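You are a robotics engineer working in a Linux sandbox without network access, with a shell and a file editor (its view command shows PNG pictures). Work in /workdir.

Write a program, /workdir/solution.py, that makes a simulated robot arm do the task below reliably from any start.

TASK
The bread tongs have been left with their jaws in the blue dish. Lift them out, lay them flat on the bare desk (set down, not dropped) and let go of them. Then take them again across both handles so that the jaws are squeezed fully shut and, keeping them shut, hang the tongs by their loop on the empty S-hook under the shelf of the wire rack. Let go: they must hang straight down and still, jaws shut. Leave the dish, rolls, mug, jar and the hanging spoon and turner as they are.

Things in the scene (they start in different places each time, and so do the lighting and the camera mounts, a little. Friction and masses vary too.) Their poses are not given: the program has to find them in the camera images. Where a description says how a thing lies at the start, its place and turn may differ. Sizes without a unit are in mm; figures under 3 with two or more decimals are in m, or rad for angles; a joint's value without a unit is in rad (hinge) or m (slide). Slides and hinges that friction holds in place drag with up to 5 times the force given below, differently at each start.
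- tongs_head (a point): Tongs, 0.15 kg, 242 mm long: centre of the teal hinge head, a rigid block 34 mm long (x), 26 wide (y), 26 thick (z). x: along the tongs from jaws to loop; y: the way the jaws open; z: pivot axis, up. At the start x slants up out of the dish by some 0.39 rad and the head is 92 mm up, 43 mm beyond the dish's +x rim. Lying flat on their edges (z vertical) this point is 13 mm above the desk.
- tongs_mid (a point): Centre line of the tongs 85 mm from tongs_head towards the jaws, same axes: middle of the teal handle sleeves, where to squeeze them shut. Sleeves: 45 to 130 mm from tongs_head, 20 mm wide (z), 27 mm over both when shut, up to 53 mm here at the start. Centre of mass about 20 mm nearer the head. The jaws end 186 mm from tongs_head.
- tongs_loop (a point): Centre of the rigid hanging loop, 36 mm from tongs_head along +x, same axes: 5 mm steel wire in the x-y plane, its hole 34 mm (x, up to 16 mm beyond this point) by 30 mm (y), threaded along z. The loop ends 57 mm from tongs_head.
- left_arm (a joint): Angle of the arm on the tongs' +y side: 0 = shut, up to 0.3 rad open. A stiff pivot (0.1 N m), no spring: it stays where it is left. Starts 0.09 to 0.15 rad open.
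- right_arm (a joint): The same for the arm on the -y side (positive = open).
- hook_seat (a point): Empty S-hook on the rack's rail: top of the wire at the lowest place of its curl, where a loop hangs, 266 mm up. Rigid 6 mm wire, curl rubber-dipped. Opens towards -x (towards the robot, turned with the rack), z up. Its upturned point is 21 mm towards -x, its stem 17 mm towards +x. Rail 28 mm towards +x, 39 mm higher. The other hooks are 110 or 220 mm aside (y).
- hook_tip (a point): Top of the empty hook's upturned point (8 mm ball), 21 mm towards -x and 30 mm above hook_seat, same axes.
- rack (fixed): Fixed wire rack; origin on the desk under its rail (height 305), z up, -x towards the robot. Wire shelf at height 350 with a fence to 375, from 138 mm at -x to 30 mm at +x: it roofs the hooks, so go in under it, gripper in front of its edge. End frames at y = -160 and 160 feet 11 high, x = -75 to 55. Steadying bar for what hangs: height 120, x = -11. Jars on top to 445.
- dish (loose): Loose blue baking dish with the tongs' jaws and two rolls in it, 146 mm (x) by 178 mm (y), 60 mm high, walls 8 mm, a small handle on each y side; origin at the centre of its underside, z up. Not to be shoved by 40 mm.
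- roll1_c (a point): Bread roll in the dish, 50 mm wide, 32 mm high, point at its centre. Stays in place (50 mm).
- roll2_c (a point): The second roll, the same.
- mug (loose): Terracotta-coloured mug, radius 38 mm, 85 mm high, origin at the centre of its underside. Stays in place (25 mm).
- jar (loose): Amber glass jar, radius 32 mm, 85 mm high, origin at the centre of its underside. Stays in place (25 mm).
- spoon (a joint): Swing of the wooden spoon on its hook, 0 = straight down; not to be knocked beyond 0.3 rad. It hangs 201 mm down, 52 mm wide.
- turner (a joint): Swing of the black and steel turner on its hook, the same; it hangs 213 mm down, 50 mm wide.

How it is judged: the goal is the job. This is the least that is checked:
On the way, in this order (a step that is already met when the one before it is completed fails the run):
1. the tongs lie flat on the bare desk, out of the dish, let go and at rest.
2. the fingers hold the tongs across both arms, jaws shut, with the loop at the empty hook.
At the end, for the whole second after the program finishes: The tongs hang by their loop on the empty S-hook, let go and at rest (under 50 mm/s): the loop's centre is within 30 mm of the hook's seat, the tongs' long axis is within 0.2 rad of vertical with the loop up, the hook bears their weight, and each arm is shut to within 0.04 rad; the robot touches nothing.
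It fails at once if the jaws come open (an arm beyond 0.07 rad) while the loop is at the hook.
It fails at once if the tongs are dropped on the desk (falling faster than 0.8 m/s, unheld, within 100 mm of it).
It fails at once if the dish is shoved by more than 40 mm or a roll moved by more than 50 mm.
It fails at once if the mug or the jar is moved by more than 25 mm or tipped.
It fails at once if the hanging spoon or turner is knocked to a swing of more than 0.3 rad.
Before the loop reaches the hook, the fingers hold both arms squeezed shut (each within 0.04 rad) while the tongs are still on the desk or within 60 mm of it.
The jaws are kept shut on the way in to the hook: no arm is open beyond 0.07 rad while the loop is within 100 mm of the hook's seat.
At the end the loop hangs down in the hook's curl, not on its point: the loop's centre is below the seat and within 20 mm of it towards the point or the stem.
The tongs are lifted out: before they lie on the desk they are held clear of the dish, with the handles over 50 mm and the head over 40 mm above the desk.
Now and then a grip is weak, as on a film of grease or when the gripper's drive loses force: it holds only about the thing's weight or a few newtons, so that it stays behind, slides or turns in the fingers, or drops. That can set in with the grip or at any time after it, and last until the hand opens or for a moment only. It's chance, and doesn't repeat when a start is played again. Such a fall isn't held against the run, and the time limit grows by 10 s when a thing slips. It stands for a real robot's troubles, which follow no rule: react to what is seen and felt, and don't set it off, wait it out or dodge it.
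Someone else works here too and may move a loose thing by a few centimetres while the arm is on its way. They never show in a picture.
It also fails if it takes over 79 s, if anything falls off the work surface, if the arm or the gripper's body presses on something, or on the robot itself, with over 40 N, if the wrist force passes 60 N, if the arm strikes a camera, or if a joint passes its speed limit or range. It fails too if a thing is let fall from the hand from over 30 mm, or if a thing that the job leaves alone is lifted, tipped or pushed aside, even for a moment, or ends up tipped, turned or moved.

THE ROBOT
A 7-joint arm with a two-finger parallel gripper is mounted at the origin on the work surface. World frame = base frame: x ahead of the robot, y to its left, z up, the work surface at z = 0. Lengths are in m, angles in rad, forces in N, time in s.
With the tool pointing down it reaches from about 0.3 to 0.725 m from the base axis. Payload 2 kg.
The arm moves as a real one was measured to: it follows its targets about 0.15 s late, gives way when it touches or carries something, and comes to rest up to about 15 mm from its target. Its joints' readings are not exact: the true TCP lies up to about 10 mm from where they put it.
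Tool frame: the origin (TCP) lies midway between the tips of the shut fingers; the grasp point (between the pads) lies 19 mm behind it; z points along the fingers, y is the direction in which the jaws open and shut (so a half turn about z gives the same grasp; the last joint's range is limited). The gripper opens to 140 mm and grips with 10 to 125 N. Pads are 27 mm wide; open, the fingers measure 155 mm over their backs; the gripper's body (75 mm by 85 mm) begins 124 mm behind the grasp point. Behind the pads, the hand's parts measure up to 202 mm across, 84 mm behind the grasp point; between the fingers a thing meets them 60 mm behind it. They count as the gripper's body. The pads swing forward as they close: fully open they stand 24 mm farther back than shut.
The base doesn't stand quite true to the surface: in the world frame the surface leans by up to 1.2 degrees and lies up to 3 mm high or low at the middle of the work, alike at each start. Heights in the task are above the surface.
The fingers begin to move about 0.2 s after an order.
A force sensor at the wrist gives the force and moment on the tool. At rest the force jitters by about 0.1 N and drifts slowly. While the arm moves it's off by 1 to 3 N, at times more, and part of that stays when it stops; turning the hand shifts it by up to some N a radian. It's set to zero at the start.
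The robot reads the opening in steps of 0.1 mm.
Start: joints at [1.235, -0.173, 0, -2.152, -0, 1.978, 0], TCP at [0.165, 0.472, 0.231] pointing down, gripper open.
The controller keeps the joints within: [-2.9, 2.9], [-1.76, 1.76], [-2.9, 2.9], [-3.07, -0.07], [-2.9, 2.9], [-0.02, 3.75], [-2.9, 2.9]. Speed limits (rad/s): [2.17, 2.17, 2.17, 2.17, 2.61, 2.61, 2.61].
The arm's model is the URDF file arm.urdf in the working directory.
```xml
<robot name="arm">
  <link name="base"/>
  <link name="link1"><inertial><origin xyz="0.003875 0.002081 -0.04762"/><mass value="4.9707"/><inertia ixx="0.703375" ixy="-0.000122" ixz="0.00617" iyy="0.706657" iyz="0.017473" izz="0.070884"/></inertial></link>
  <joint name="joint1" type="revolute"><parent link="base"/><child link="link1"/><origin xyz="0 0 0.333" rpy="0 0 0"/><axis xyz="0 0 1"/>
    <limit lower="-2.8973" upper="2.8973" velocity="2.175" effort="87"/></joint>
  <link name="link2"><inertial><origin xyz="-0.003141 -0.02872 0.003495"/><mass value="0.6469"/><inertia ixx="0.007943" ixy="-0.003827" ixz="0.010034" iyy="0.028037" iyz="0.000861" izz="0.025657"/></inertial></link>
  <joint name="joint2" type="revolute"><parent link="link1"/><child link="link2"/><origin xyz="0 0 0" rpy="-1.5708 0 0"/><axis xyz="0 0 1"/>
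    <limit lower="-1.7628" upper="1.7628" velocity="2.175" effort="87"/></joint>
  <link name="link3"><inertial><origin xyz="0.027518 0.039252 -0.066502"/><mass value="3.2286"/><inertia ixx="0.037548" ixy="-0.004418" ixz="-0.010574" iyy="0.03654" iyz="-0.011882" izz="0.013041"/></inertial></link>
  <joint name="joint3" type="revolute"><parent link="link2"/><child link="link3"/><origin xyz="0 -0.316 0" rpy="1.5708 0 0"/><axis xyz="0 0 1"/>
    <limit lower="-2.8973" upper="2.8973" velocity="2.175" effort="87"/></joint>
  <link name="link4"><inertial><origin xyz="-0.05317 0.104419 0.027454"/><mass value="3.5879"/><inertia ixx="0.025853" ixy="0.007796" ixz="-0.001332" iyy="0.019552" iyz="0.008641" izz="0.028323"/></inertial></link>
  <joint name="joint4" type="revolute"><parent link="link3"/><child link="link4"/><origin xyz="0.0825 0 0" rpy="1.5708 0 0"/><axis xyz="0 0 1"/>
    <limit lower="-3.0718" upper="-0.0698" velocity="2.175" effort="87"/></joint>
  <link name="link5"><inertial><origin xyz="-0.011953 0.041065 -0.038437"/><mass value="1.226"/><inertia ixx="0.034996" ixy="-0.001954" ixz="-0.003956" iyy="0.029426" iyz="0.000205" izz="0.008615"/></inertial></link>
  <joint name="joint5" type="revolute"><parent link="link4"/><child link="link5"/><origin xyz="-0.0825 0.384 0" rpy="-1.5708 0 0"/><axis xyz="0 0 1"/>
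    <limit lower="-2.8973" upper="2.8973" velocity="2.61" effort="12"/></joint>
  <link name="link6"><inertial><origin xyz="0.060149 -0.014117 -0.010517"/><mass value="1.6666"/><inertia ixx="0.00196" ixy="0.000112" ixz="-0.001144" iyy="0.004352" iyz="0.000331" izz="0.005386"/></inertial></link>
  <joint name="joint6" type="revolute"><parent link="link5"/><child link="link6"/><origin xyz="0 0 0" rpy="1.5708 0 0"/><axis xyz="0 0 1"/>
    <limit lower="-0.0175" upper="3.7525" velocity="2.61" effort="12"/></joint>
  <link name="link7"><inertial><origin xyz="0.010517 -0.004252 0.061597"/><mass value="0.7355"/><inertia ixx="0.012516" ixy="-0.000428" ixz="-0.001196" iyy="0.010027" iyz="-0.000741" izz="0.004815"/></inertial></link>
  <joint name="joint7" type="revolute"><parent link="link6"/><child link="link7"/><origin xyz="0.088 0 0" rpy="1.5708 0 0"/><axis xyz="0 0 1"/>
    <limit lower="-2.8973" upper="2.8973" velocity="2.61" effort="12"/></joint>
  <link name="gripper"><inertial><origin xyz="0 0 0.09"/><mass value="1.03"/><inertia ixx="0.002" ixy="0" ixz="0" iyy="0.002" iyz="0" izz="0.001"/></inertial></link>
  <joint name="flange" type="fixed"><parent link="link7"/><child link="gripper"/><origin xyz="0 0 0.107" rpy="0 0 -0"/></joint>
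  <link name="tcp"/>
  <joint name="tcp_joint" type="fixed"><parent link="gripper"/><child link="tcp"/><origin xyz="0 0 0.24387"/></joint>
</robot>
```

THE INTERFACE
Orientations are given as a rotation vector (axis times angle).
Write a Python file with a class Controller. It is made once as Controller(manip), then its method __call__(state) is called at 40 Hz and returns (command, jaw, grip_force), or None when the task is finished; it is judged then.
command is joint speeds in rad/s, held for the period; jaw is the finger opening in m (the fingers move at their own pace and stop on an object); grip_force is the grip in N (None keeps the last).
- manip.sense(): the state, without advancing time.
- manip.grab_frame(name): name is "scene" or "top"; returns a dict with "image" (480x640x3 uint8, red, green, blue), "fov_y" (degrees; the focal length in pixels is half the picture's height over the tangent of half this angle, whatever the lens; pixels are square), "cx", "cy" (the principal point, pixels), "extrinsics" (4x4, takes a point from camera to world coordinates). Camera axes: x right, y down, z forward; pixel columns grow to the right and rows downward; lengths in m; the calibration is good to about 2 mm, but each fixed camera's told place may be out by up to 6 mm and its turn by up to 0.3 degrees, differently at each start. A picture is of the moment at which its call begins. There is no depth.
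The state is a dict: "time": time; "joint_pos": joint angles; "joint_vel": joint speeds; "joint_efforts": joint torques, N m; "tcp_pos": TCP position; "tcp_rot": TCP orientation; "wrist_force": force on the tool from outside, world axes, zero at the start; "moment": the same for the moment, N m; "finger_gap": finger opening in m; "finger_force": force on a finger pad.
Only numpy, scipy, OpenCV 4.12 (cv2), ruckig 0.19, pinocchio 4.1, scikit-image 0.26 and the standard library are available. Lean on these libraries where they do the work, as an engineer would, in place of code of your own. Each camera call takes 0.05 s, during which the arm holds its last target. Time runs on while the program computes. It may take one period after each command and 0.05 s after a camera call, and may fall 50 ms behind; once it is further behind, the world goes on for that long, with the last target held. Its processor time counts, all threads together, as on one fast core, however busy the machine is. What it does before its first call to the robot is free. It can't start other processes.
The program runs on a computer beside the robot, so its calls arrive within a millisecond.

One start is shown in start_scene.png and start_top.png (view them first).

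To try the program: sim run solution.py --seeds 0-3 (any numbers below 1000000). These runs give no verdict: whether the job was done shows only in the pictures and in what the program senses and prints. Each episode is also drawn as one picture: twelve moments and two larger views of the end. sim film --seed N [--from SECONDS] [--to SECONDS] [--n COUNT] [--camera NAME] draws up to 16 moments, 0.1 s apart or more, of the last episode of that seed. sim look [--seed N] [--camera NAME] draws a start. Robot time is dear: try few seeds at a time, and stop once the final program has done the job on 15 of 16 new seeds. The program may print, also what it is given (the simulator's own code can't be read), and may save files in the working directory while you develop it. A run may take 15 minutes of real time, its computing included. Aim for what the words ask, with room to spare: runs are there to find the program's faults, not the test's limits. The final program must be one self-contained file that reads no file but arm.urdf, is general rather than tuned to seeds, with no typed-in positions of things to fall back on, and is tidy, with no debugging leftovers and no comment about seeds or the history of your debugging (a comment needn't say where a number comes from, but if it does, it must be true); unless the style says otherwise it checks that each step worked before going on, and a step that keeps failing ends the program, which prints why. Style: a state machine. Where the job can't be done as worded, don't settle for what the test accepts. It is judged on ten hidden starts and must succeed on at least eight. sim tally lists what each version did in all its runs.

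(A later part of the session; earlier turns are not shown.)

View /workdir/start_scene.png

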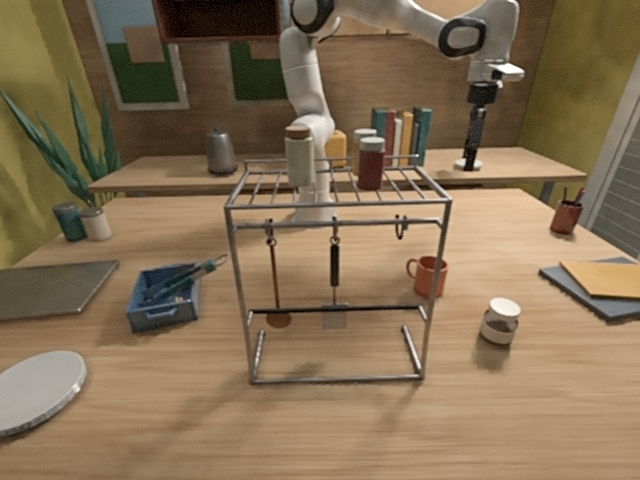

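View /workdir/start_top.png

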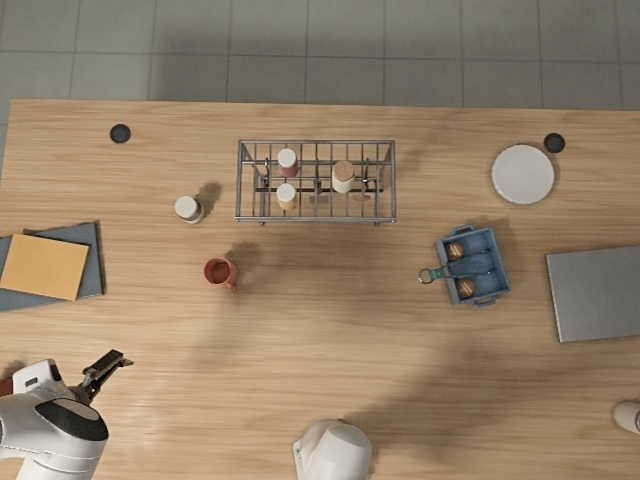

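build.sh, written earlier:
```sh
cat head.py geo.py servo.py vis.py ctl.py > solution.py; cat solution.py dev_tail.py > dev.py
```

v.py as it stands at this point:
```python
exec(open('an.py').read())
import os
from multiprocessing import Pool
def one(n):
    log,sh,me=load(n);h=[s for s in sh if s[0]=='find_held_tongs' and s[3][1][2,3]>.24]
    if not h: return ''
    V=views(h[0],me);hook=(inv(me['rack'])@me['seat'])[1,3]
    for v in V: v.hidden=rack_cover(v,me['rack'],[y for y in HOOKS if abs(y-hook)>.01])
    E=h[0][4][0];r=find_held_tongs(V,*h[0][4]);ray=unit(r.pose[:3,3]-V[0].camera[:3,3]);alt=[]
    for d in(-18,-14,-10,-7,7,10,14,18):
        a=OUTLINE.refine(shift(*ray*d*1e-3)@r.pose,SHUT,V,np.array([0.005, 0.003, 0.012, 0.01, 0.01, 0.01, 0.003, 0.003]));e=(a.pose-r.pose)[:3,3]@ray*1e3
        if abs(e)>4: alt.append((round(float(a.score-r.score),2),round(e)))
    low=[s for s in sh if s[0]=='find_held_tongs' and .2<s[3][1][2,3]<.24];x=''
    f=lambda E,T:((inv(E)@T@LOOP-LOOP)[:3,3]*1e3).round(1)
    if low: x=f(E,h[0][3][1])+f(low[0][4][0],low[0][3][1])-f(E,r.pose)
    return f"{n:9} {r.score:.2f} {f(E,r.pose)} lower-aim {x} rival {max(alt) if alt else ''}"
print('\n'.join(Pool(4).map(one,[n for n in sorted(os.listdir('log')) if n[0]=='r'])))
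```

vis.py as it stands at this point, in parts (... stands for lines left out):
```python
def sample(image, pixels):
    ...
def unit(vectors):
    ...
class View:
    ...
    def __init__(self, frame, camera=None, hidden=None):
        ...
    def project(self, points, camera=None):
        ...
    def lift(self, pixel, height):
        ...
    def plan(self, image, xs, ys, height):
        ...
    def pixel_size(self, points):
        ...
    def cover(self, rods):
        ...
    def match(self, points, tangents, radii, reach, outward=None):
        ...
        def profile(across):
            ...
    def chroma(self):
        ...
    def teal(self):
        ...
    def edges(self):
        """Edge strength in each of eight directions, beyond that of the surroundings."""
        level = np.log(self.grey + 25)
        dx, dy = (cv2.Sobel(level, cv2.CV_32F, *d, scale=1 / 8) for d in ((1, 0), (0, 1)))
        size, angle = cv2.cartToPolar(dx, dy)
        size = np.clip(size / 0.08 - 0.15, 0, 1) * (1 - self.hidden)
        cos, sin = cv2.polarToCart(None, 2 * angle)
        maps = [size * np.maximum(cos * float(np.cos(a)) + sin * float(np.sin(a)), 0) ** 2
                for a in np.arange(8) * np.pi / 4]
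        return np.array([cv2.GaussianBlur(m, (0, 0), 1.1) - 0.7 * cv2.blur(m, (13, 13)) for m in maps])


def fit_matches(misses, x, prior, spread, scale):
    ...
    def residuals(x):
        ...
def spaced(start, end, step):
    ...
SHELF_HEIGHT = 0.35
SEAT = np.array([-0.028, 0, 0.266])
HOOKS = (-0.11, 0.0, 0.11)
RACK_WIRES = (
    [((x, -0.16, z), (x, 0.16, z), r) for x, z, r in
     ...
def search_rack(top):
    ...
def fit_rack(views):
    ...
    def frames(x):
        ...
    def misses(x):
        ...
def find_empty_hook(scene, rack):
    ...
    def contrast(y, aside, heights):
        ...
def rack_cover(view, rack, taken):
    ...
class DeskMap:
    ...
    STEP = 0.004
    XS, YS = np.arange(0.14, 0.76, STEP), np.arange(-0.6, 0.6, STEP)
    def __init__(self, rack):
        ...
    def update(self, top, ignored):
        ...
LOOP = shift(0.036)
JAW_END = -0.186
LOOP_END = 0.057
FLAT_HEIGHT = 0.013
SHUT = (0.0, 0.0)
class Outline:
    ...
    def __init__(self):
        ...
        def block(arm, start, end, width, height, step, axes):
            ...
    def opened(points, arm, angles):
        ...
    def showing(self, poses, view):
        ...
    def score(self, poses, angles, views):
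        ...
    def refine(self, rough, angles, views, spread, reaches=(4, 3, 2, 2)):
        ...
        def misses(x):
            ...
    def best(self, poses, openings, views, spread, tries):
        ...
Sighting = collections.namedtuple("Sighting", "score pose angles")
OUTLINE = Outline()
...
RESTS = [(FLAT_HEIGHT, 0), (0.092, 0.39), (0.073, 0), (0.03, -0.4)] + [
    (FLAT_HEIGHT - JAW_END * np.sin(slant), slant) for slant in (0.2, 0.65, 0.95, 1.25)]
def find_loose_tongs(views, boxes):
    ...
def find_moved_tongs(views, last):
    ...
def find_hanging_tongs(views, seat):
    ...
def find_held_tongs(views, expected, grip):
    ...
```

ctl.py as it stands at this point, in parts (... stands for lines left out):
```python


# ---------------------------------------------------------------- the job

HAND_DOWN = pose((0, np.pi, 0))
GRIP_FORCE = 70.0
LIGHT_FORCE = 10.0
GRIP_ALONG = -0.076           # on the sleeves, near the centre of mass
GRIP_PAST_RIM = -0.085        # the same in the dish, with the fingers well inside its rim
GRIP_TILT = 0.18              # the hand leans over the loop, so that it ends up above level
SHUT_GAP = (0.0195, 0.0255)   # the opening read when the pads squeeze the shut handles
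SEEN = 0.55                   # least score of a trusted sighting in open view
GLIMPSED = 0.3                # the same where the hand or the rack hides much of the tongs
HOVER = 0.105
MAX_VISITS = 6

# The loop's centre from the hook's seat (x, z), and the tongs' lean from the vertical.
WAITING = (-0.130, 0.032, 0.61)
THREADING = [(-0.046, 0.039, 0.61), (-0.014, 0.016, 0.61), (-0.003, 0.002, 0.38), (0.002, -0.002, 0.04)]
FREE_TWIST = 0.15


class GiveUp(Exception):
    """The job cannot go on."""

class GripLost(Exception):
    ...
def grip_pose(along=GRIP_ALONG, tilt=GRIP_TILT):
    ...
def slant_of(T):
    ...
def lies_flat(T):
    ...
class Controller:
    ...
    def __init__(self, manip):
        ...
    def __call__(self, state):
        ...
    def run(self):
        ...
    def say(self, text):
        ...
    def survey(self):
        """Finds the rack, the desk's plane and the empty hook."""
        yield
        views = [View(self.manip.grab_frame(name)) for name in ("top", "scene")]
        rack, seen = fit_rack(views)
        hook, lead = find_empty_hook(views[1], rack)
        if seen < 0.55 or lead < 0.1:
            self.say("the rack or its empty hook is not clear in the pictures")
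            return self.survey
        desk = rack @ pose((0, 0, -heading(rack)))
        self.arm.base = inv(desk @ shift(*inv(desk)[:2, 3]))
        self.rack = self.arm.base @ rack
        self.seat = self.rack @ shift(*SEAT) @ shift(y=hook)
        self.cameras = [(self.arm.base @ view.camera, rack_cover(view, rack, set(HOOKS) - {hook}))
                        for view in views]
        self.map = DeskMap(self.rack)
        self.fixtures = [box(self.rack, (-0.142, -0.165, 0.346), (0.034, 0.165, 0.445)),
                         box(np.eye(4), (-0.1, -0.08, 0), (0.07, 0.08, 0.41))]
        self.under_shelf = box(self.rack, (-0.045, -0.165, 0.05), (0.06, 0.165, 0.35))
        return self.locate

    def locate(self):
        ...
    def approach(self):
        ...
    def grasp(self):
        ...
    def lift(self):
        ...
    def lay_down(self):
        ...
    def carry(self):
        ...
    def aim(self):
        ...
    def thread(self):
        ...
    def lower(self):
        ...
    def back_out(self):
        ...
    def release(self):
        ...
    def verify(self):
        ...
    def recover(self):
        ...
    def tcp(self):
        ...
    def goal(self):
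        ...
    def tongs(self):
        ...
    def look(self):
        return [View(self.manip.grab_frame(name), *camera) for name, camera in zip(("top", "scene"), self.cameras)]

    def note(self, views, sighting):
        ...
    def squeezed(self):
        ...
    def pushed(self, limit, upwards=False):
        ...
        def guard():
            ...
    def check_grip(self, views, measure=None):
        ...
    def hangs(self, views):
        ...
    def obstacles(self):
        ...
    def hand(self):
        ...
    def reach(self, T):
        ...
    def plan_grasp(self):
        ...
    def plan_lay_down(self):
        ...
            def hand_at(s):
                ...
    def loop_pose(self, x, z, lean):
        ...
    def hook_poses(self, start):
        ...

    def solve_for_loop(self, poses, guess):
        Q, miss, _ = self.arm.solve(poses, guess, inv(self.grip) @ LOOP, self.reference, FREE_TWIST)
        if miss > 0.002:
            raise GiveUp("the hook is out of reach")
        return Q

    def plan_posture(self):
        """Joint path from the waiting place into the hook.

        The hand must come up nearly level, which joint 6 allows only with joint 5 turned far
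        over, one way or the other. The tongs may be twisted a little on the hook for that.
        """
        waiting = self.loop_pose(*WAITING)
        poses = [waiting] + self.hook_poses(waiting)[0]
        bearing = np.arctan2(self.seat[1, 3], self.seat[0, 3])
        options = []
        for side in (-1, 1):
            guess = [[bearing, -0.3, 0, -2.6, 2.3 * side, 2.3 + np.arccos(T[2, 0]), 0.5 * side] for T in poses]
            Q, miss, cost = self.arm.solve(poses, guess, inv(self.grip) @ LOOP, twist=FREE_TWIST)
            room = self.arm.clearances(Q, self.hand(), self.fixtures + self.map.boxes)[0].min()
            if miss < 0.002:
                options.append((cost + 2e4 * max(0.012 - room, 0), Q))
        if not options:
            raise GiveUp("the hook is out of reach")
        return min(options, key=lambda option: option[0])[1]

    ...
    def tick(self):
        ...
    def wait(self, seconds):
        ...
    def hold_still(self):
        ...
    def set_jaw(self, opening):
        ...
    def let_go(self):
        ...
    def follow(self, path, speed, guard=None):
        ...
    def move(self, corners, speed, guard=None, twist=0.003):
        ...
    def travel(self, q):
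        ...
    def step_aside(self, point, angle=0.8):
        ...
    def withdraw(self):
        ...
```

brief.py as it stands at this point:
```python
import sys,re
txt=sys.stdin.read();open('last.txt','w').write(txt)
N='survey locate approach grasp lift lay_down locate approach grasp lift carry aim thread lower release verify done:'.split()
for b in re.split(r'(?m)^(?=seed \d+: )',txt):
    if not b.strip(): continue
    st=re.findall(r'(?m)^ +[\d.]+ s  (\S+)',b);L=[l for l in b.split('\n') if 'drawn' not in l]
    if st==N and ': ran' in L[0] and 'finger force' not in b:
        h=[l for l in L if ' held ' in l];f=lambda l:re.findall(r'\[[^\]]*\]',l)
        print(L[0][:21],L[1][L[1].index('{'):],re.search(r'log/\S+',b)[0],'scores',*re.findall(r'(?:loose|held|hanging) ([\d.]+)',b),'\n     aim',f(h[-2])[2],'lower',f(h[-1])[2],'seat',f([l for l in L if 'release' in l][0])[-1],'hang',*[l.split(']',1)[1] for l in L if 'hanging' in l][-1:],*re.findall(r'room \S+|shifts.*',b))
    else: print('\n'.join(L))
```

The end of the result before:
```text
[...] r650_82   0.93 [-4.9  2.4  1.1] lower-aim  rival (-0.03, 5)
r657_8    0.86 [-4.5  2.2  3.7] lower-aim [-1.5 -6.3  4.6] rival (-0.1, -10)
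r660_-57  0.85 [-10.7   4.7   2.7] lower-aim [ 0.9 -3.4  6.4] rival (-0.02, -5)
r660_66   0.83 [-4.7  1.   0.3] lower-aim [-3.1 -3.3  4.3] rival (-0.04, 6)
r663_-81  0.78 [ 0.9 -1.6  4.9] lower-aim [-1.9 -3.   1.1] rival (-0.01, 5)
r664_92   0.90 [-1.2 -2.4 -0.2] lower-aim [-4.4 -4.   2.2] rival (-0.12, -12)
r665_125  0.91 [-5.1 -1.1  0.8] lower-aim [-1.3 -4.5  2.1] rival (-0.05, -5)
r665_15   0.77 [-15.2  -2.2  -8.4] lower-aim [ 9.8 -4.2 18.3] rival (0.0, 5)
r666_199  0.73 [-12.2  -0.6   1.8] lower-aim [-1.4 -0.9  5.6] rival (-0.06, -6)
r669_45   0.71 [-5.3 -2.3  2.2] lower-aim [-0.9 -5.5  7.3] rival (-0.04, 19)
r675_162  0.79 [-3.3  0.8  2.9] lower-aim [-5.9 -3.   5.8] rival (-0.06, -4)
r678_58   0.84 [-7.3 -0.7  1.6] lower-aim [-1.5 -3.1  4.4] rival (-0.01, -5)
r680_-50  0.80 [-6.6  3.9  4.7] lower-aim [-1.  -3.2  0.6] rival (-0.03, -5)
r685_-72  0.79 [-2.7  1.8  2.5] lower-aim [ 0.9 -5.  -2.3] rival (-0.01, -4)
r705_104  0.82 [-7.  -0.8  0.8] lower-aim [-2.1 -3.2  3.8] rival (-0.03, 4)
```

```bash
cd /workdir; cp v.py v2.py; python - <<'E'
s=open('v2.py').read()
s=s.replace("    E=h[0][4][0];","""    B=views(sh[0],me)[1];v=V[1];ratio=(v.grey+25)/(B.grey+25);v.grey=(ratio/np.median(ratio)*150-25).astype(np.float32)
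    E=h[0][4][0];""")
s=s.replace("    return f\"{n:9}","    v.rgb=np.dstack([v.grey]*3);cv2.imwrite(f'/tmp/{n}.png',draw(V[1:],r,n,4,70))\n    return f\"{n:9}")
s+="sheet([cv2.imread(f'/tmp/{n}.png') for n in sorted(os.listdir('log')) if n[0]=='r' and os.path.exists(f'/tmp/{n}.png')],'a',7)\n"
open('v2.py','w').write(s)
E
OMP_NUM_THREADS=1 python v2.py
```

View /workdir/pics/a.png

```text
r594_176  0.76 [-12.1   4.8   3.1] lower-aim [ 0.5 -4.4  6. ] rival (-0.16, -10)
r607_-66  0.91 [1.4 2.7 2.6] lower-aim [-2.  -6.3 -1.5] rival (-0.14, -9)
r612_145  0.87 [-9.1  0.7  3.5] lower-aim  rival (-0.02, -5)
r615_159  0.89 [-4.2 -0.3 -0.2] lower-aim [-3.  -3.9  3.6] rival 
r623_0    0.83 [-5.2  0.9  3.7] lower-aim [ 1.4 -3.   3.1] rival (-0.1, -12)
r624_168  0.81 [-4.3  1.4  2. ] lower-aim [-4.3 -4.2  2.3] rival 
r625_3    0.74 [ 3.3 -2.3  1.4] lower-aim [-4.8 -4.4  2.9] rival (-0.01, 18)
r629_165  0.83 [-8.9  2.5  0.3] lower-aim [-2.7 -5.3  4. ] rival 
r630_209  0.82 [-1.6  0.4  3.1] lower-aim [-4.6 -5.2  2.4] rival (-0.13, -10)
r632_-19  0.84 [ 2.3 -5.  -0.2] lower-aim [-1.7 -3.3  3.6] rival (-0.05, -7)
r637_-115 0.79 [-1.  -5.8  3.3] lower-aim [-3.1 -3.9  4.8] rival (-0.0, -4)
r637_-70  0.82 [-10.4   3.2   0.8] lower-aim [-0.5 -4.6  4.9] rival (-0.01, -7)
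r637_137  0.74 [-7.   0.1  0.8] lower-aim [-0.8 -3.5  6.5] rival (-0.06, 4)
r639_-58  0.79 [-7.4  3.6  3.9] lower-aim [-4.  -5.8  6.9] rival (-0.0, -5)
r640_-100 0.84 [-0.8  0.4  1. ] lower-aim [-2.3 -4.3  0.5] rival (-0.12, -10)
r642_70   0.83 [-0.1 -0.2 -0.6] lower-aim  rival (-0.03, 7)
r650_82   0.92 [-4.5  2.3  1.5] lower-aim  rival (-0.03, 5)
r657_8    0.85 [-5.   2.1  3.4] lower-aim [-1.  -6.2  4.9] rival (-0.09, -9)
r660_-57  0.84 [-9.5  4.7  3.7] lower-aim [-0.3 -3.4  5.4] rival (-0.05, -7)
r660_66   0.82 [-4.6  1.   0.3] lower-aim [-3.2 -3.3  4.3] rival (-0.03, 6)
r663_-81  0.79 [ 1.4 -1.3  5.3] lower-aim [-2.4 -3.3  0.7] rival (-0.06, -7)
r664_92   0.90 [-1.2 -2.4 -0.2] lower-aim [-4.4 -4.   2.2] rival (-0.05, -6)
r665_125  0.92 [-5.2 -1.1  0.8] lower-aim [-1.2 -4.5  2.1] rival (-0.06, -6)
r665_15   0.76 [-17.8  -2.3 -11.1] lower-aim [12.4 -4.1 21. ] rival (-0.01, -21)
r666_199  0.75 [-12.2  -0.5   1.7] lower-aim [-1.4 -1.   5.7] rival (-0.04, -7)
r669_45   0.71 [-4.9 -2.5  2.6] lower-aim [-1.3 -5.3  6.9] rival (-0.06, 19)
r675_162  0.79 [-3.4  0.6  2.9] lower-aim [-5.8 -2.8  5.8] rival (-0.14, -10)
r678_58   0.84 [-7.3 -0.6  1.6] lower-aim [-1.5 -3.2  4.4] rival (-0.03, -8)
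r680_-50  0.79 [-6.4  3.9  4.8] lower-aim [-1.2 -3.2  0.5] rival (-0.0, -4)
r685_-72  0.79 [-3.1  1.7  1.9] lower-aim [ 1.3 -4.9 -1.7] rival (-0.1, -14)
r705_104  0.83 [-6.9 -0.7  0.9] lower-aim [-2.2 -3.3  3.7] rival (-0.03, 5)
```

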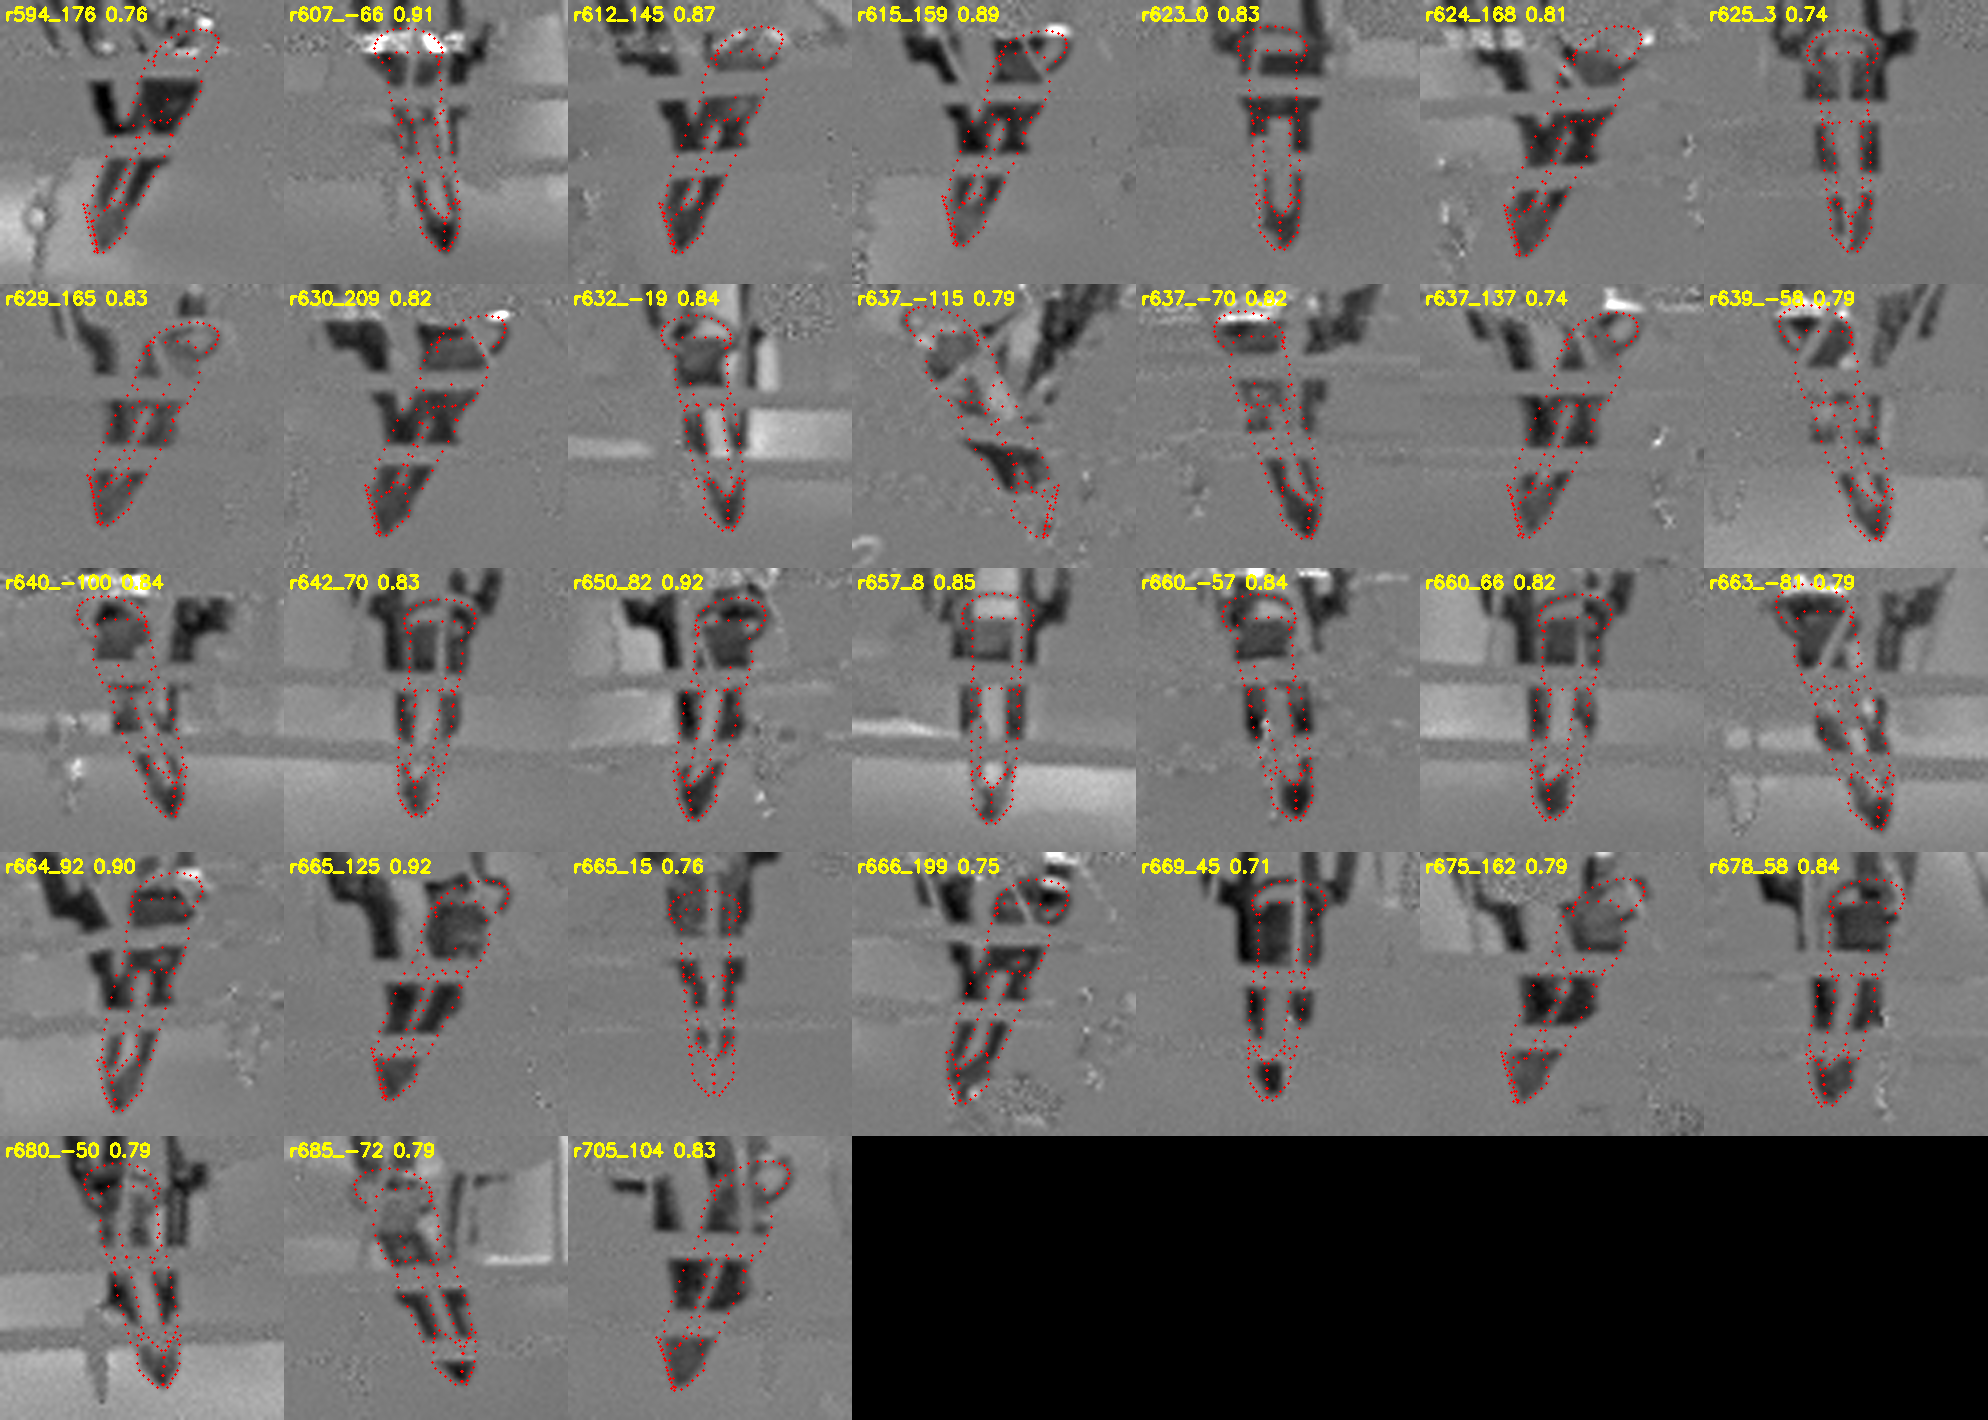

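```bash
cd /workdir; python - <<'E'
s=open('vis.py').read()
s=s.replace('''        return np.array([cv2.GaussianBlur(m, (0, 0), 1.1) - 0.7 * cv2.blur(m, (13, 13)) for m in maps])''','''        benefit_of_doubt = 0.08 * cv2.GaussianBlur(self.hidden, (0, 0), 1.1)
        return np.array([cv2.GaussianBlur(m, (0, 0), 1.1) - 0.7 * cv2.blur(m, (13, 13)) + benefit_of_doubt
                         for m in maps])''')
open('vis.py','w').write(s)
s=open('ctl.py').read()
s=s.replace('''WAITING = (-0.130, 0.032, 0.61)
''','''WAITING = [(x, z, 0.61) for x in (-0.13, -0.115) for z in (0.036, 0.018, 0.0)]
''')
s=s.replace('''        waiting = self.loop_pose(*WAITING)
        poses''','''        waiting = self.plan_waiting_place()
        poses''')
s=s.replace('''    def plan_posture(self):''','''    def plan_waiting_place(self):
        """Pose of the loop before the shelf in which the scene camera best shows its height.

        That camera looks through the rack and nearly along the tongs: they should be seen
        somewhat from the side, with the jaws clear of the hooks and the rail.
        """
        scene = self.scene
        cover = cv2.GaussianBlur(scene.hidden, (0, 0), 3)

        def merit(loop):
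            jaws = apply(loop @ inv(LOOP), [[x, 0, z] for x in (JAW_END, -0.155) for z in (-0.012, 0.012)])
            sideways = abs(unit(loop[:3, 3] - scene.camera[:3, 3]) @ loop[:3, 1])
            room = box_distance(jaws, self.obstacles()).min()
            return (2 * min(sideways, 0.15) - sample(cover, scene.project(jaws)).mean()
                    - 40 * max(0.04 - room, 0) - abs((inv(self.seat) @ loop)[1, 3]))

        return max((self.loop_pose(*place) @ shift(y=y) for place in WAITING
                    for y in (-0.05, -0.025, 0, 0.025, 0.05)), key=merit)

    def plan_posture(self):''')
s=s.replace('''        self.map = DeskMap(self.rack)''','''        self.scene = View(frames[1], *self.cameras[1])
        self.map = DeskMap(self.rack)''').replace('''        views = [View(self.manip.grab_frame(name)) for name in ("top", "scene")]
        rack''','''        frames = [self.manip.grab_frame(name) for name in CAMERAS]
        views = [View(frame) for frame in frames]
        rack''').replace('zip(("top", "scene"), self.cameras)','zip(CAMERAS, self.cameras)').replace("HAND_DOWN = pose",'CAMERAS = ("top", "scene")\nHAND_DOWN = pose')
open('ctl.py','w').write(s)
s=open('brief.py').read()
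s=s.replace("and 'finger force' not in b:","and not re.search(r'\\d finger force',b):").replace("|shifts.*'","|shifts.*|[\\d.]+ open finger force \\S+ in \\w+'").replace("'\\n     aim',","'\\n     dish',f(h[0])[2],'aim',")
open('brief.py','w').write(s)
E
sh build.sh; mkdir -p old; mv log/r* old; sim run dev.py --seeds 22,25,31-40 | python brief.py; OMP_NUM_THREADS=1 python v.py
```

```text
seed 22: ran (36.13 s {'wrist_N': 7.19, 'joint_speed': 0.58} log/r665_15 scores 0.88 0.68 0.54 0.74 0.57 0.99 0.74 0.94 0.95 
     dish [ 3.461  2.591 -2.763] aim [-2.4   -2.225  5.824] lower [-1.346 -4.836  0.287] seat [ -0.264  -0.129 -16.295] hang  h-0.00 s1.56 r-0.00 [-0.008 -0.008] [  0.868  -0.479 -16.098] shifts [1. 2. 0.]
seed 25: ran (35.98 s {'wrist_N': 7.56, 'joint_speed': 0.69} log/r669_45 scores 0.89 0.82 0.67 0.83 0.69 0.89 0.78 0.97 0.97 
     dish [ 1.007  1.283 -3.759] aim [-5.235 -3.709  4.157] lower [-2.682 -5.915  5.532] seat [  0.033   0.185 -16.931] hang  h-0.06 s1.56 r-0.00 [-0.011 -0.012] [  2.805   0.008 -16.142] shifts [1. 0. 0.]
seed 31: ran (36.11 s {'wrist_N': 8.2, 'joint_speed': 0.61} log/r632_-111 scores 0.94 0.75 0.51 0.84 0.55 0.81 0.71 0.87 0.85 
     dish [ 2.229 -3.023 -1.785] aim [0.61  0.697 0.771] lower [ 1.79  -5.965 -0.082] seat [  0.223  -0.226 -14.071] hang  h0.05 s1.55 r-0.02 [-0.007 -0.017] [ -0.005  -0.126 -16.43 ] shifts [2. 0. 0.]
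seed 32: ran (36.03 s {'wrist_N': 8.21, 'joint_speed': 0.58} log/r646_42 scores 0.86 0.81 0.63 0.86 0.67 1.07 0.85 1.01 1.00 
     dish [ 1.81  -0.27  -2.095] aim [-4.898  3.403  2.222] lower [-2.123 -6.439  2.494] seat [ -0.434   0.746 -15.945] hang  h-0.09 s1.56 r-0.01 [-0.01  -0.008] [  0.806   1.057 -16.734] shifts [1. 2.]
seed 33: ran (36.14 s {'wrist_N': 9.48, 'joint_speed': 0.63} log/r643_-94 scores 0.96 0.79 0.57 0.85 0.62 0.86 0.67 0.82 0.85 
     dish [ 3.234  0.358 -2.715] aim [-0.946 -1.674  6.474] lower [-5.206 -4.698  3.519] seat [ -0.326  -0.063 -17.734] hang  h0.08 s1.56 r0.01 [-0.014 -0.012] [  1.555   0.322 -17.478] shifts [2. 0. 2.]
seed 34: ran (35.78 s {'wrist_N': 7.89, 'joint_speed': 0.68} log/r624_91 scores 0.81 0.74 0.50 0.72 0.60 0.93 0.68 0.87 0.87 
     dish [ 2.931 -2.739 -2.186] aim [ 1.98  -4.381  3.135] lower [-2.429 -3.793 -0.139] seat [  0.41    0.275 -15.666] hang  h-0.07 s1.57 r-0.00 [-0.011 -0.008] [  0.231   0.063 -16.784] shifts [4. 0. 0.]
seed 35: ran (35.88 s {'wrist_N': 7.95, 'joint_speed': 0.7} log/r611_147 scores 0.95 0.93 0.61 0.86 0.66 0.97 0.71 0.85 0.84 
     dish [ 0.84  -3.135 -3.165] aim [ 0.137 -4.948 -1.166] lower [ 0.509 -4.743  2.994] seat [ -0.07    0.079 -14.906] hang  h-0.11 s1.57 r-0.00 [-0.01  -0.009] [  3.133  -0.503 -14.615] shifts [4. 0. 0. 0.]
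seed 36: ran (36.98 s {'wrist_N': 6.66, 'joint_speed': 0.69} log/r654_-64 scores 0.90 0.88 0.67 0.96 0.73 0.89 0.76 0.95 0.96 
     dish [ 0.591 -1.922 -2.427] aim [-6.711  1.403  2.752] lower [ 1.534 -4.752  3.254] seat [ -0.046  -0.04  -16.23 ] hang  h0.10 s1.57 r0.00 [-0.009 -0.011] [  0.542  -0.19  -17.236] shifts [1. 0. 2.]
seed 37: ran (36.37 s {'wrist_N': 7.41, 'joint_speed': 0.64} log/r622_28 scores 0.89 0.72 0.71 0.97 0.68 0.89 0.74 1.04 1.01 
     dish [ 0.409 -7.367 -2.722] aim [-0.882  0.112  2.138] lower [-6.325 -4.202  0.927] seat [  0.13    0.855 -15.775] hang  h-0.10 s1.56 r-0.01 [-0.007 -0.01 ] [  0.058   0.6   -16.797] shifts [1. 2.]
seed 38: ran (36.23 s {'wrist_N': 6.63, 'joint_speed': 0.68} log/r641_90 scores 0.81 0.83 0.70 0.89 0.67 0.98 0.79 0.94 0.94 
     dish [ 2.47  -0.292 -1.735] aim [-2.606 -4.488  1.52 ] lower [-1.091 -3.238  5.409] seat [ -0.106   0.096 -16.711] hang  h-0.14 s1.56 r-0.00 [-0.009 -0.004] [  1.699  -0.68  -16.977] room 0.014 shifts [0. 0. 0.]
seed 39: ran (35.73 s {'wrist_N': 9.32, 'joint_speed': 0.62} log/r693_18 scores 1.00 0.71 0.54 0.87 0.39 0.88 0.82 0.93 0.92 
     dish [ 1.28  -4.003 -2.071] aim [-4.049  0.326  1.497] lower [-4.112 -3.093  2.974] seat [ -0.407   0.948 -15.98 ] hang  h-0.10 s1.56 r-0.01 [-0.004 -0.007] [  1.975   0.516 -15.902] room 0.014 shifts [0. 1. 0.]
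seed 40: ran (35.53 s {'wrist_N': 8.17, 'joint_speed': 0.7} log/r671_50 scores 0.90 0.87 0.64 0.90 0.67 0.99 0.80 1.02 1.04 
     dish [ 1.574  1.029 -1.764] aim [-1.506 -1.983  7.209] lower [-4.907 -4.431  0.26 ] seat [ -0.055  -0.227 -16.194] hang  h-0.07 s1.57 r0.01 [-0.011 -0.011] [  0.6    -0.236 -16.565] shifts [2. 0. 0.]

r622_28   0.89 [-0.9  0.1  2.1] lower-aim [-6.3 -4.2  0.9] rival (-0.03, -5)

r632_-111 0.81 [0.6 0.7 0.8] lower-aim [ 1.8 -6.  -0.1] rival (0.0, -5)


r646_42   1.07 [-4.9  3.4  2.2] lower-aim [-2.1 -6.4  2.5] rival (-0.07, -4)
```

```bash
cd /workdir; cat > fault_tail.py <<'E'

_Dev = Controller
class Controller(_Dev):
    t0 = None; n = 0; prev = ''
    def __call__(s, st):
        out = super().__call__(st)
        tag, nth, delay, dur, jaw = FAULT
        if s.tag != s.prev and s.tag == tag:
            s.n += 1
            if s.n == nth: s.t0 = st['time']; s.k = 0
        s.prev = s.tag
        if out and s.t0 is not None:
            s.k += 1
            if delay <= s.k * DT < delay + dur: return out[0], jaw, 10.0
        return out
E
cat > fr.sh <<'E'
# name seed fault
( cat dev.py; echo "FAULT = $3"; cat fault_tail.py ) > f_$1.py; echo "=== $1 $3"; sim run f_$1.py --seeds $2 | grep -v -E 'survey|^1 run' | cut -c1-150
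E
sh fr.sh a 41 "('lift',1,0,.6,.04)"; sh fr.sh b 42 "('lay_down',1,.5,.3,.04)"; sh fr.sh c 43 "('carry',1,1.6,.3,.04)"; sh fr.sh d 44 "('thread',1,0,.1,.0275)"
```

```text
=== a ('lift',1,0,.6,.04)
seed 41: ran (45.64 s, 4.24 s of it while the program computed)
  peaks (forces smoothed over 0.04 s; joint_speed as a share of its limit): {'wrist_N': 8.39, 'joint_speed': 0.62}
  printed:
      0.0 s  locate   [gap 140.0 ff 0]
             loose 0.91 [ 0.417 -0.303  0.091] h1.75 s0.40 r0.02 [0.083 0.111] 
      0.3 s  approach   [gap 121.9 ff 0]
             log/r673_-51
             moved 0.87 [ 0.417 -0.303  0.091] h1.75 s0.40 r0.02 [0.083 0.111] 
      3.7 s  grasp   [gap 75.5 ff 0]
      6.4 s  lift   [gap 23.1 ff 69]
             6.67 finger force 4.9 gap 0.0272
      7.4 s  recover   [gap 5.1 ff 0]
      7.4 s  the tongs slipped out of the fingers   [gap 5.1 ff 0]
             7.37 finger force 0.0 gap 0.0051
     10.0 s  locate   [gap 60.0 ff 0]
             loose 0.89 [ 0.414 -0.301  0.091] h1.79 s0.41 r0.00 [ 0. -0.] 
     10.0 s  approach   [gap 60.0 ff 0]
             moved 0.88 [ 0.414 -0.301  0.091] h1.79 s0.41 r-0.00 [-0. -0.] 
     12.4 s  grasp   [gap 62.0 ff 0]
     15.3 s  lift   [gap 23.2 ff 69]
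             held 0.79 [ 0.415 -0.298  0.17 ] h1.78 s0.41 r0.00 [-0.    -0.001] [-0.771 -2.866 -1.275] [-0.     0.001 -0.01 ]
     16.2 s  lay_down   [gap 23.2 ff 69]
             held 0.68 [ 0.399 -0.05   0.059] h1.56 s0.00 r-0.01 [-0.001 -0.002] [-3.791  4.49   4.843] [-0.     0.001 -0.015]
     23.2 s  locate   [gap 60.0 ff 0]
             loose 0.95 [ 0.392 -0.052  0.013] h1.59 s0.00 r-0.00 [-0. -0.] 
     23.2 s  approach   [gap 60.0 ff 0]
             moved 0.70 [ 0.393 -0.052  0.013] h1.58 s0.00 r-0.00 [-0.001 -0.001] 
     25.2 s  grasp   [gap 62.0 ff 0]
     28.0 s  lift   [gap 22.9 ff 70]
             held 0.72 [ 0.384 -0.049  0.092] h1.56 s0.00 r0.00 [-0.002 -0.003] [ 2.052  2.591 -0.831] [-0.     0.    -0.028]
     29.0 s  carry   [gap 22.9 ff 70]
     32.2 s  aim   [gap 22.9 ff 70]
             held 0.93 [ 0.526 -0.015  0.238] h0.06 s0.96 r0.02 [-0.    -0.002] [-1.532  2.815  6.428] [-0.     0.    -0.028]
     32.6 s  thread   [gap 22.9 ff 70]
     37.7 s  lower   [gap 22.9 ff 70]
             held 0.79 [ 0.678 -0.055  0.226] h0.12 s1.53 r-0.00 [-0.003 -0.003] [-1.876 -4.851 -2.642] [-0.     0.001  0.001]
     40.1 s  release   [gap 22.9 ff 70] loop [  0.365  -0.022 -15.672]
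     42.3 s  verify   [gap 60.0 ff 0]
             hanging 0.94 [ 0.675 -0.051  0.213] h0.10 s1.56 r0.00 [-0.011 -0.01 ] [  0.572  -0.287 -16.856]
             hanging 0.95 [ 0.675 -0.051  0.213] h0.10 s1.56 r0.00 [-0.011 -0.01 ] [  0.868  -0.288 -16.675]
     44.2 s  done: the tongs hang on the hook   [gap 60.0 ff 0]
             shifts [2. 3. 0.]
seed 41 drawn, picture: /workdir/pics/film_63_41.png
=== b ('lay_down',1,.5,.3,.04)
seed 42: ran (46.22 s, 4.64 s of it while the program computed)
  peaks (forces smoothed over 0.04 s; joint_speed as a share of its limit): {'wrist_N': 8.37, 'joint_speed': 0.62}
  printed:
      0.0 s  locate   [gap 140.0 ff 0]
             loose 0.97 [ 0.405 -0.282  0.088] h1.69 s0.40 r0.00 [0.099 0.115] 
      0.2 s  approach   [gap 137.6 ff 0]
             log/r604_181
             moved 0.92 [ 0.405 -0.282  0.088] h1.69 s0.40 r0.00 [0.099 0.116] 
      3.5 s  grasp   [gap 77.0 ff 0]
      6.4 s  lift   [gap 23.1 ff 69]
             held 0.89 [ 0.406 -0.276  0.166] h1.69 s0.40 r0.00 [-0.001 -0.001] [ 1.301 -4.174 -2.807] [-0.001  0.    -0.011]
      7.3 s  lay_down   [gap 23.1 ff 68]
             8.73 finger force 7.4 gap 0.0272
      9.2 s  recover   [gap 5.1 ff 0]
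      9.2 s  the tongs slipped out of the fingers   [gap 5.1 ff 0]
             9.16 finger force 0.0 gap 0.0051
     12.0 s  locate   [gap 60.0 ff 0]
             loose 0.83 [ 0.305 -0.12   0.013] h2.06 s0.00 r0.00 [0. 0.] 
     12.0 s  approach   [gap 60.0 ff 0]
             moved 0.71 [ 0.306 -0.121  0.012] h2.06 s0.00 r0.00 [0.001 0.001] 
     13.9 s  grasp   [gap 62.0 ff 0]
     16.7 s  lift   [gap 22.9 ff 70]
             held 0.71 [ 0.302 -0.118  0.09 ] h2.05 s-0.00 r-0.00 [-0.    -0.001] [ 0.057 -1.178 -3.57 ] [-0.     0.    -0.014]
     17.7 s  lay_down   [gap 22.9 ff 70]
             held 0.65 [ 0.337 -0.025  0.051] h1.55 s-0.00 r-0.00 [-0.001 -0.001] [-1.216  2.249 -2.419] [-0.     0.    -0.018]
     24.1 s  locate   [gap 60.0 ff 0]
             loose 0.85 [ 0.335 -0.025  0.012] h1.56 s0.00 r0.00 [-0.  0.] 
     24.2 s  approach   [gap 60.0 ff 0]
             moved 0.57 [ 0.337 -0.025  0.012] h1.54 s0.00 r0.00 [0. 0.] 
     26.0 s  grasp   [gap 62.0 ff 0]
     28.8 s  lift   [gap 22.9 ff 70]
             held 0.73 [ 0.33  -0.023  0.09 ] h1.54 s0.00 r-0.00 [-0.    -0.001] [ 0.606  0.801 -3.166] [ 0.   -0.   -0.02]
     29.8 s  carry   [gap 22.9 ff 70]
     32.8 s  aim   [gap 22.9 ff 70]
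             held 0.86 [0.468 0.179 0.235] h0.20 s0.95 r0.02 [-0.    -0.002] [ 0.232 -3.654 -0.732] [-0.001  0.001 -0.026]
     33.1 s  thread   [gap 22.9 ff 70]
     38.6 s  lower   [gap 22.9 ff 70]
             held 0.64 [0.599 0.177 0.221] h0.11 s1.53 r0.00 [-0.001 -0.001] [-6.903 -2.721  7.204] [-0.001 -0.    -0.003]
     40.7 s  release   [gap 22.9 ff 70] loop [  0.001  -0.02  -17.173]
     43.0 s  verify   [gap 60.0 ff 0]
             hanging 0.72 [0.61  0.181 0.215] h0.08 s1.54 r-0.01 [-0.008 -0.008] [  5.936  -0.097 -14.846]
             hanging 0.74 [0.609 0.181 0.215] h0.06 s1.54 r-0.02 [-0.004 -0.012] [  5.59    0.092 -15.373]
     44.8 s  done: the tongs hang on the hook   [gap 60.0 ff 0]
             shifts [9. 0. 0.]
seed 42 drawn, picture: /workdir/pics/film_64_42.png
=== c ('carry',1,1.6,.3,.04)
seed 43: ran (63.31 s, 6.43 s of it while the program computed)
  peaks (forces smoothed over 0.04 s; joint_speed as a share of its limit): {'wrist_N': 8.23, 'joint_speed': 0.63}
  printed:
      0.0 s  locate   [gap 140.0 ff 0]
             loose 0.97 [ 0.431 -0.281  0.091] h1.52 s0.39 r-0.01 [0.107 0.118] 
      0.2 s  approach   [gap 140.0 ff 0]
             log/r660_128
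             moved 0.96 [ 0.431 -0.281  0.091] h1.52 s0.39 r-0.01 [0.107 0.118] 
      3.5 s  grasp   [gap 77.8 ff 0]
      6.6 s  lift   [gap 23.2 ff 69]
             held 0.83 [ 0.43  -0.276  0.17 ] h1.52 s0.40 r0.01 [-0.001 -0.002] [ 2.507 -1.82  -1.877] [-0.     0.001 -0.014]
      7.5 s  lay_down   [gap 23.2 ff 68]
             held 0.66 [ 0.402 -0.017  0.059] h1.56 s0.00 r-0.01 [-0.001 -0.002] [0.147 2.895 4.488] [ 0.     0.001 -0.017]
     14.6 s  locate   [gap 60.0 ff 0]
             loose 0.86 [ 0.393 -0.023  0.013] h1.58 s0.00 r0.00 [0. 0.] 
     14.6 s  approach   [gap 60.0 ff 0]
             moved 0.64 [ 0.394 -0.024  0.013] h1.57 s0.00 r0.00 [0.001 0.001] 
     16.4 s  grasp   [gap 62.0 ff 0]
     19.2 s  lift   [gap 22.9 ff 71]
             held 0.71 [ 0.386 -0.021  0.091] h1.56 s0.00 r0.00 [-0.001 -0.001] [ 1.747  2.852 -1.113] [-0.     0.    -0.019]
     20.2 s  carry   [gap 22.9 ff 70]
             22.46 finger force 3.4 gap 0.0270
     22.9 s  recover   [gap 5.1 ff 0]
     22.9 s  the tongs slipped out of the fingers   [gap 5.1 ff 0]
             22.88 finger force 0.0 gap 0.0051
     26.6 s  locate   [gap 60.0 ff 0]
             loose 0.84 [0.571 0.09  0.013] h-0.48 s0.00 r0.00 [-0.    -0.001] 
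     26.6 s  approach   [gap 60.0 ff 0]
             moved 0.67 [0.571 0.09  0.013] h-0.49 s0.00 r0.00 [-0.    -0.001] 
     28.7 s  grasp   [gap 62.0 ff 0]
     31.6 s  lift   [gap 22.6 ff 68]
             held 0.77 [0.565 0.088 0.09 ] h-0.51 s-0.01 r-0.00 [ 0.001 -0.001] [-0.447 -2.757 -1.864] [-0.     0.    -0.023]
     32.5 s  lay_down   [gap 22.6 ff 68]
             held 0.83 [0.396 0.111 0.057] h1.58 s-0.00 r0.00 [-0. -0.] [10.548  3.595  4.372] [-0.    -0.001  0.005]
     41.2 s  locate   [gap 60.0 ff 0]
             loose 0.87 [0.389 0.113 0.013] h1.60 s0.00 r0.00 [-0. -0.] 
     41.2 s  approach   [gap 60.0 ff 0]
             moved 0.65 [0.388 0.112 0.013] h1.61 s-0.00 r0.00 [-0.001 -0.001] 
     43.1 s  grasp   [gap 62.0 ff 0]
     45.9 s  lift   [gap 22.8 ff 70]
             held 0.62 [0.378 0.114 0.09 ] h1.60 s-0.00 r0.00 [-0.001 -0.001] [ 1.713  6.616 -2.843] [ 0.     0.001 -0.004]
     46.9 s  carry   [gap 22.8 ff 70]
     49.9 s  aim   [gap 22.8 ff 70]
             held 0.99 [0.522 0.124 0.235] h0.11 s0.96 r0.02 [-0.001 -0.002] [-1.582 -0.477  1.399] [-0.     0.    -0.026]
     50.2 s  thread   [gap 22.8 ff 70]
     55.3 s  lower   [gap 22.8 ff 70]
             held 0.74 [0.659 0.125 0.224] h-0.00 s1.53 r-0.01 [-0.001 -0.001] [-3.227 -2.843  2.066] [-0.    0.    0.01]
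     57.9 s  release   [gap 22.8 ff 70] loop [ -0.284   0.341 -18.419]
     60.1 s  verify   [gap 60.0 ff 0]
             hanging 0.82 [0.66  0.128 0.212] h-0.02 s1.56 r-0.01 [-0.009 -0.003] [  0.005   0.156 -17.747]
             hanging 0.86 [0.661 0.128 0.212] h-0.02 s1.56 r-0.00 [-0.011 -0.003] [  0.691  -0.191 -17.531]
     61.9 s  done: the tongs hang on the hook   [gap 60.0 ff 0]
             shifts [0. 0. 0.]
seed 43 drawn, picture: /workdir/pics/film_65_43.png
=== d ('thread',1,0,.1,.0275)
seed 44: ran (36.31 s, 3.28 s of it while the program computed)
  peaks (forces smoothed over 0.04 s; joint_speed as a share of its limit): {'wrist_N': 9.04, 'joint_speed': 0.69}
  printed:
      0.0 s  locate   [gap 140.0 ff 0]
             loose 0.97 [ 0.496 -0.289  0.088] h1.53 s0.40 r-0.01 [0.117 0.102] 
      0.3 s  approach   [gap 119.8 ff 0]
             log/r657_-110
             moved 0.94 [ 0.496 -0.289  0.089] h1.53 s0.40 r-0.02 [0.116 0.101] 
      3.6 s  grasp   [gap 77.2 ff 0]
      6.5 s  lift   [gap 23.5 ff 68]
             held 0.88 [ 0.499 -0.285  0.167] h1.52 s0.41 r0.00 [-0.001 -0.002] [ 2.213 -4.333 -1.418] [-0.001  0.001 -0.003]
      7.5 s  lay_down   [gap 23.5 ff 68]
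             held 0.65 [ 0.374 -0.021  0.056] h1.55 s0.00 r-0.01 [-0.    -0.001] [ 0.745 -0.983  2.278] [-0.     0.001 -0.016]
     14.1 s  locate   [gap 60.0 ff 0]
             loose 0.88 [ 0.36  -0.024  0.013] h1.66 s0.00 r0.00 [-0. -0.] 
     14.1 s  approach   [gap 60.0 ff 0]
             moved 0.56 [ 0.361 -0.023  0.012] h1.66 s0.00 r0.00 [-0. -0.] 
     15.9 s  grasp   [gap 62.0 ff 0]
     18.7 s  lift   [gap 23.2 ff 69]
             held 0.63 [ 0.357 -0.019  0.09 ] h1.65 s0.00 r0.00 [-0.    -0.001] [ 2.97  -0.659 -2.921] [-0.    -0.    -0.011]
     19.7 s  carry   [gap 23.2 ff 69]
     23.1 s  aim   [gap 23.2 ff 69]
             held 0.89 [ 0.528 -0.172  0.235] h-0.08 s0.96 r0.01 [-0.001 -0.002] [-1.178  1.136  0.343] [ 0.001  0.001 -0.016]
     23.5 s  thread   [gap 23.2 ff 69]
             24.17 finger force 14.2 gap 0.0265
             24.24 finger force 45.0 gap 0.0245
     28.7 s  lower   [gap 23.2 ff 69]
             held 0.77 [ 0.658 -0.116  0.225] h0.10 s1.53 r-0.00 [-0.002 -0.002] [-2.525 -5.585  2.121] [ 0.     0.001 -0.001]
     30.9 s  release   [gap 23.2 ff 69] loop [  0.017  -0.043 -16.306]
     33.2 s  verify   [gap 60.0 ff 0]
             hanging 0.90 [ 0.658 -0.111  0.213] h0.16 s1.56 r-0.01 [-0.009 -0.012] [ -0.51   -0.073 -17.449]
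             hanging 0.95 [ 0.658 -0.111  0.213] h0.13 s1.56 r-0.01 [-0.009 -0.012] [ -0.666  -0.011 -17.364]
     34.9 s  done: the tongs hang on the hook   [gap 60.0 ff 0]
             shifts [0. 1. 0.]
seed 44 drawn, picture: /workdir/pics/film_66_44.png
```

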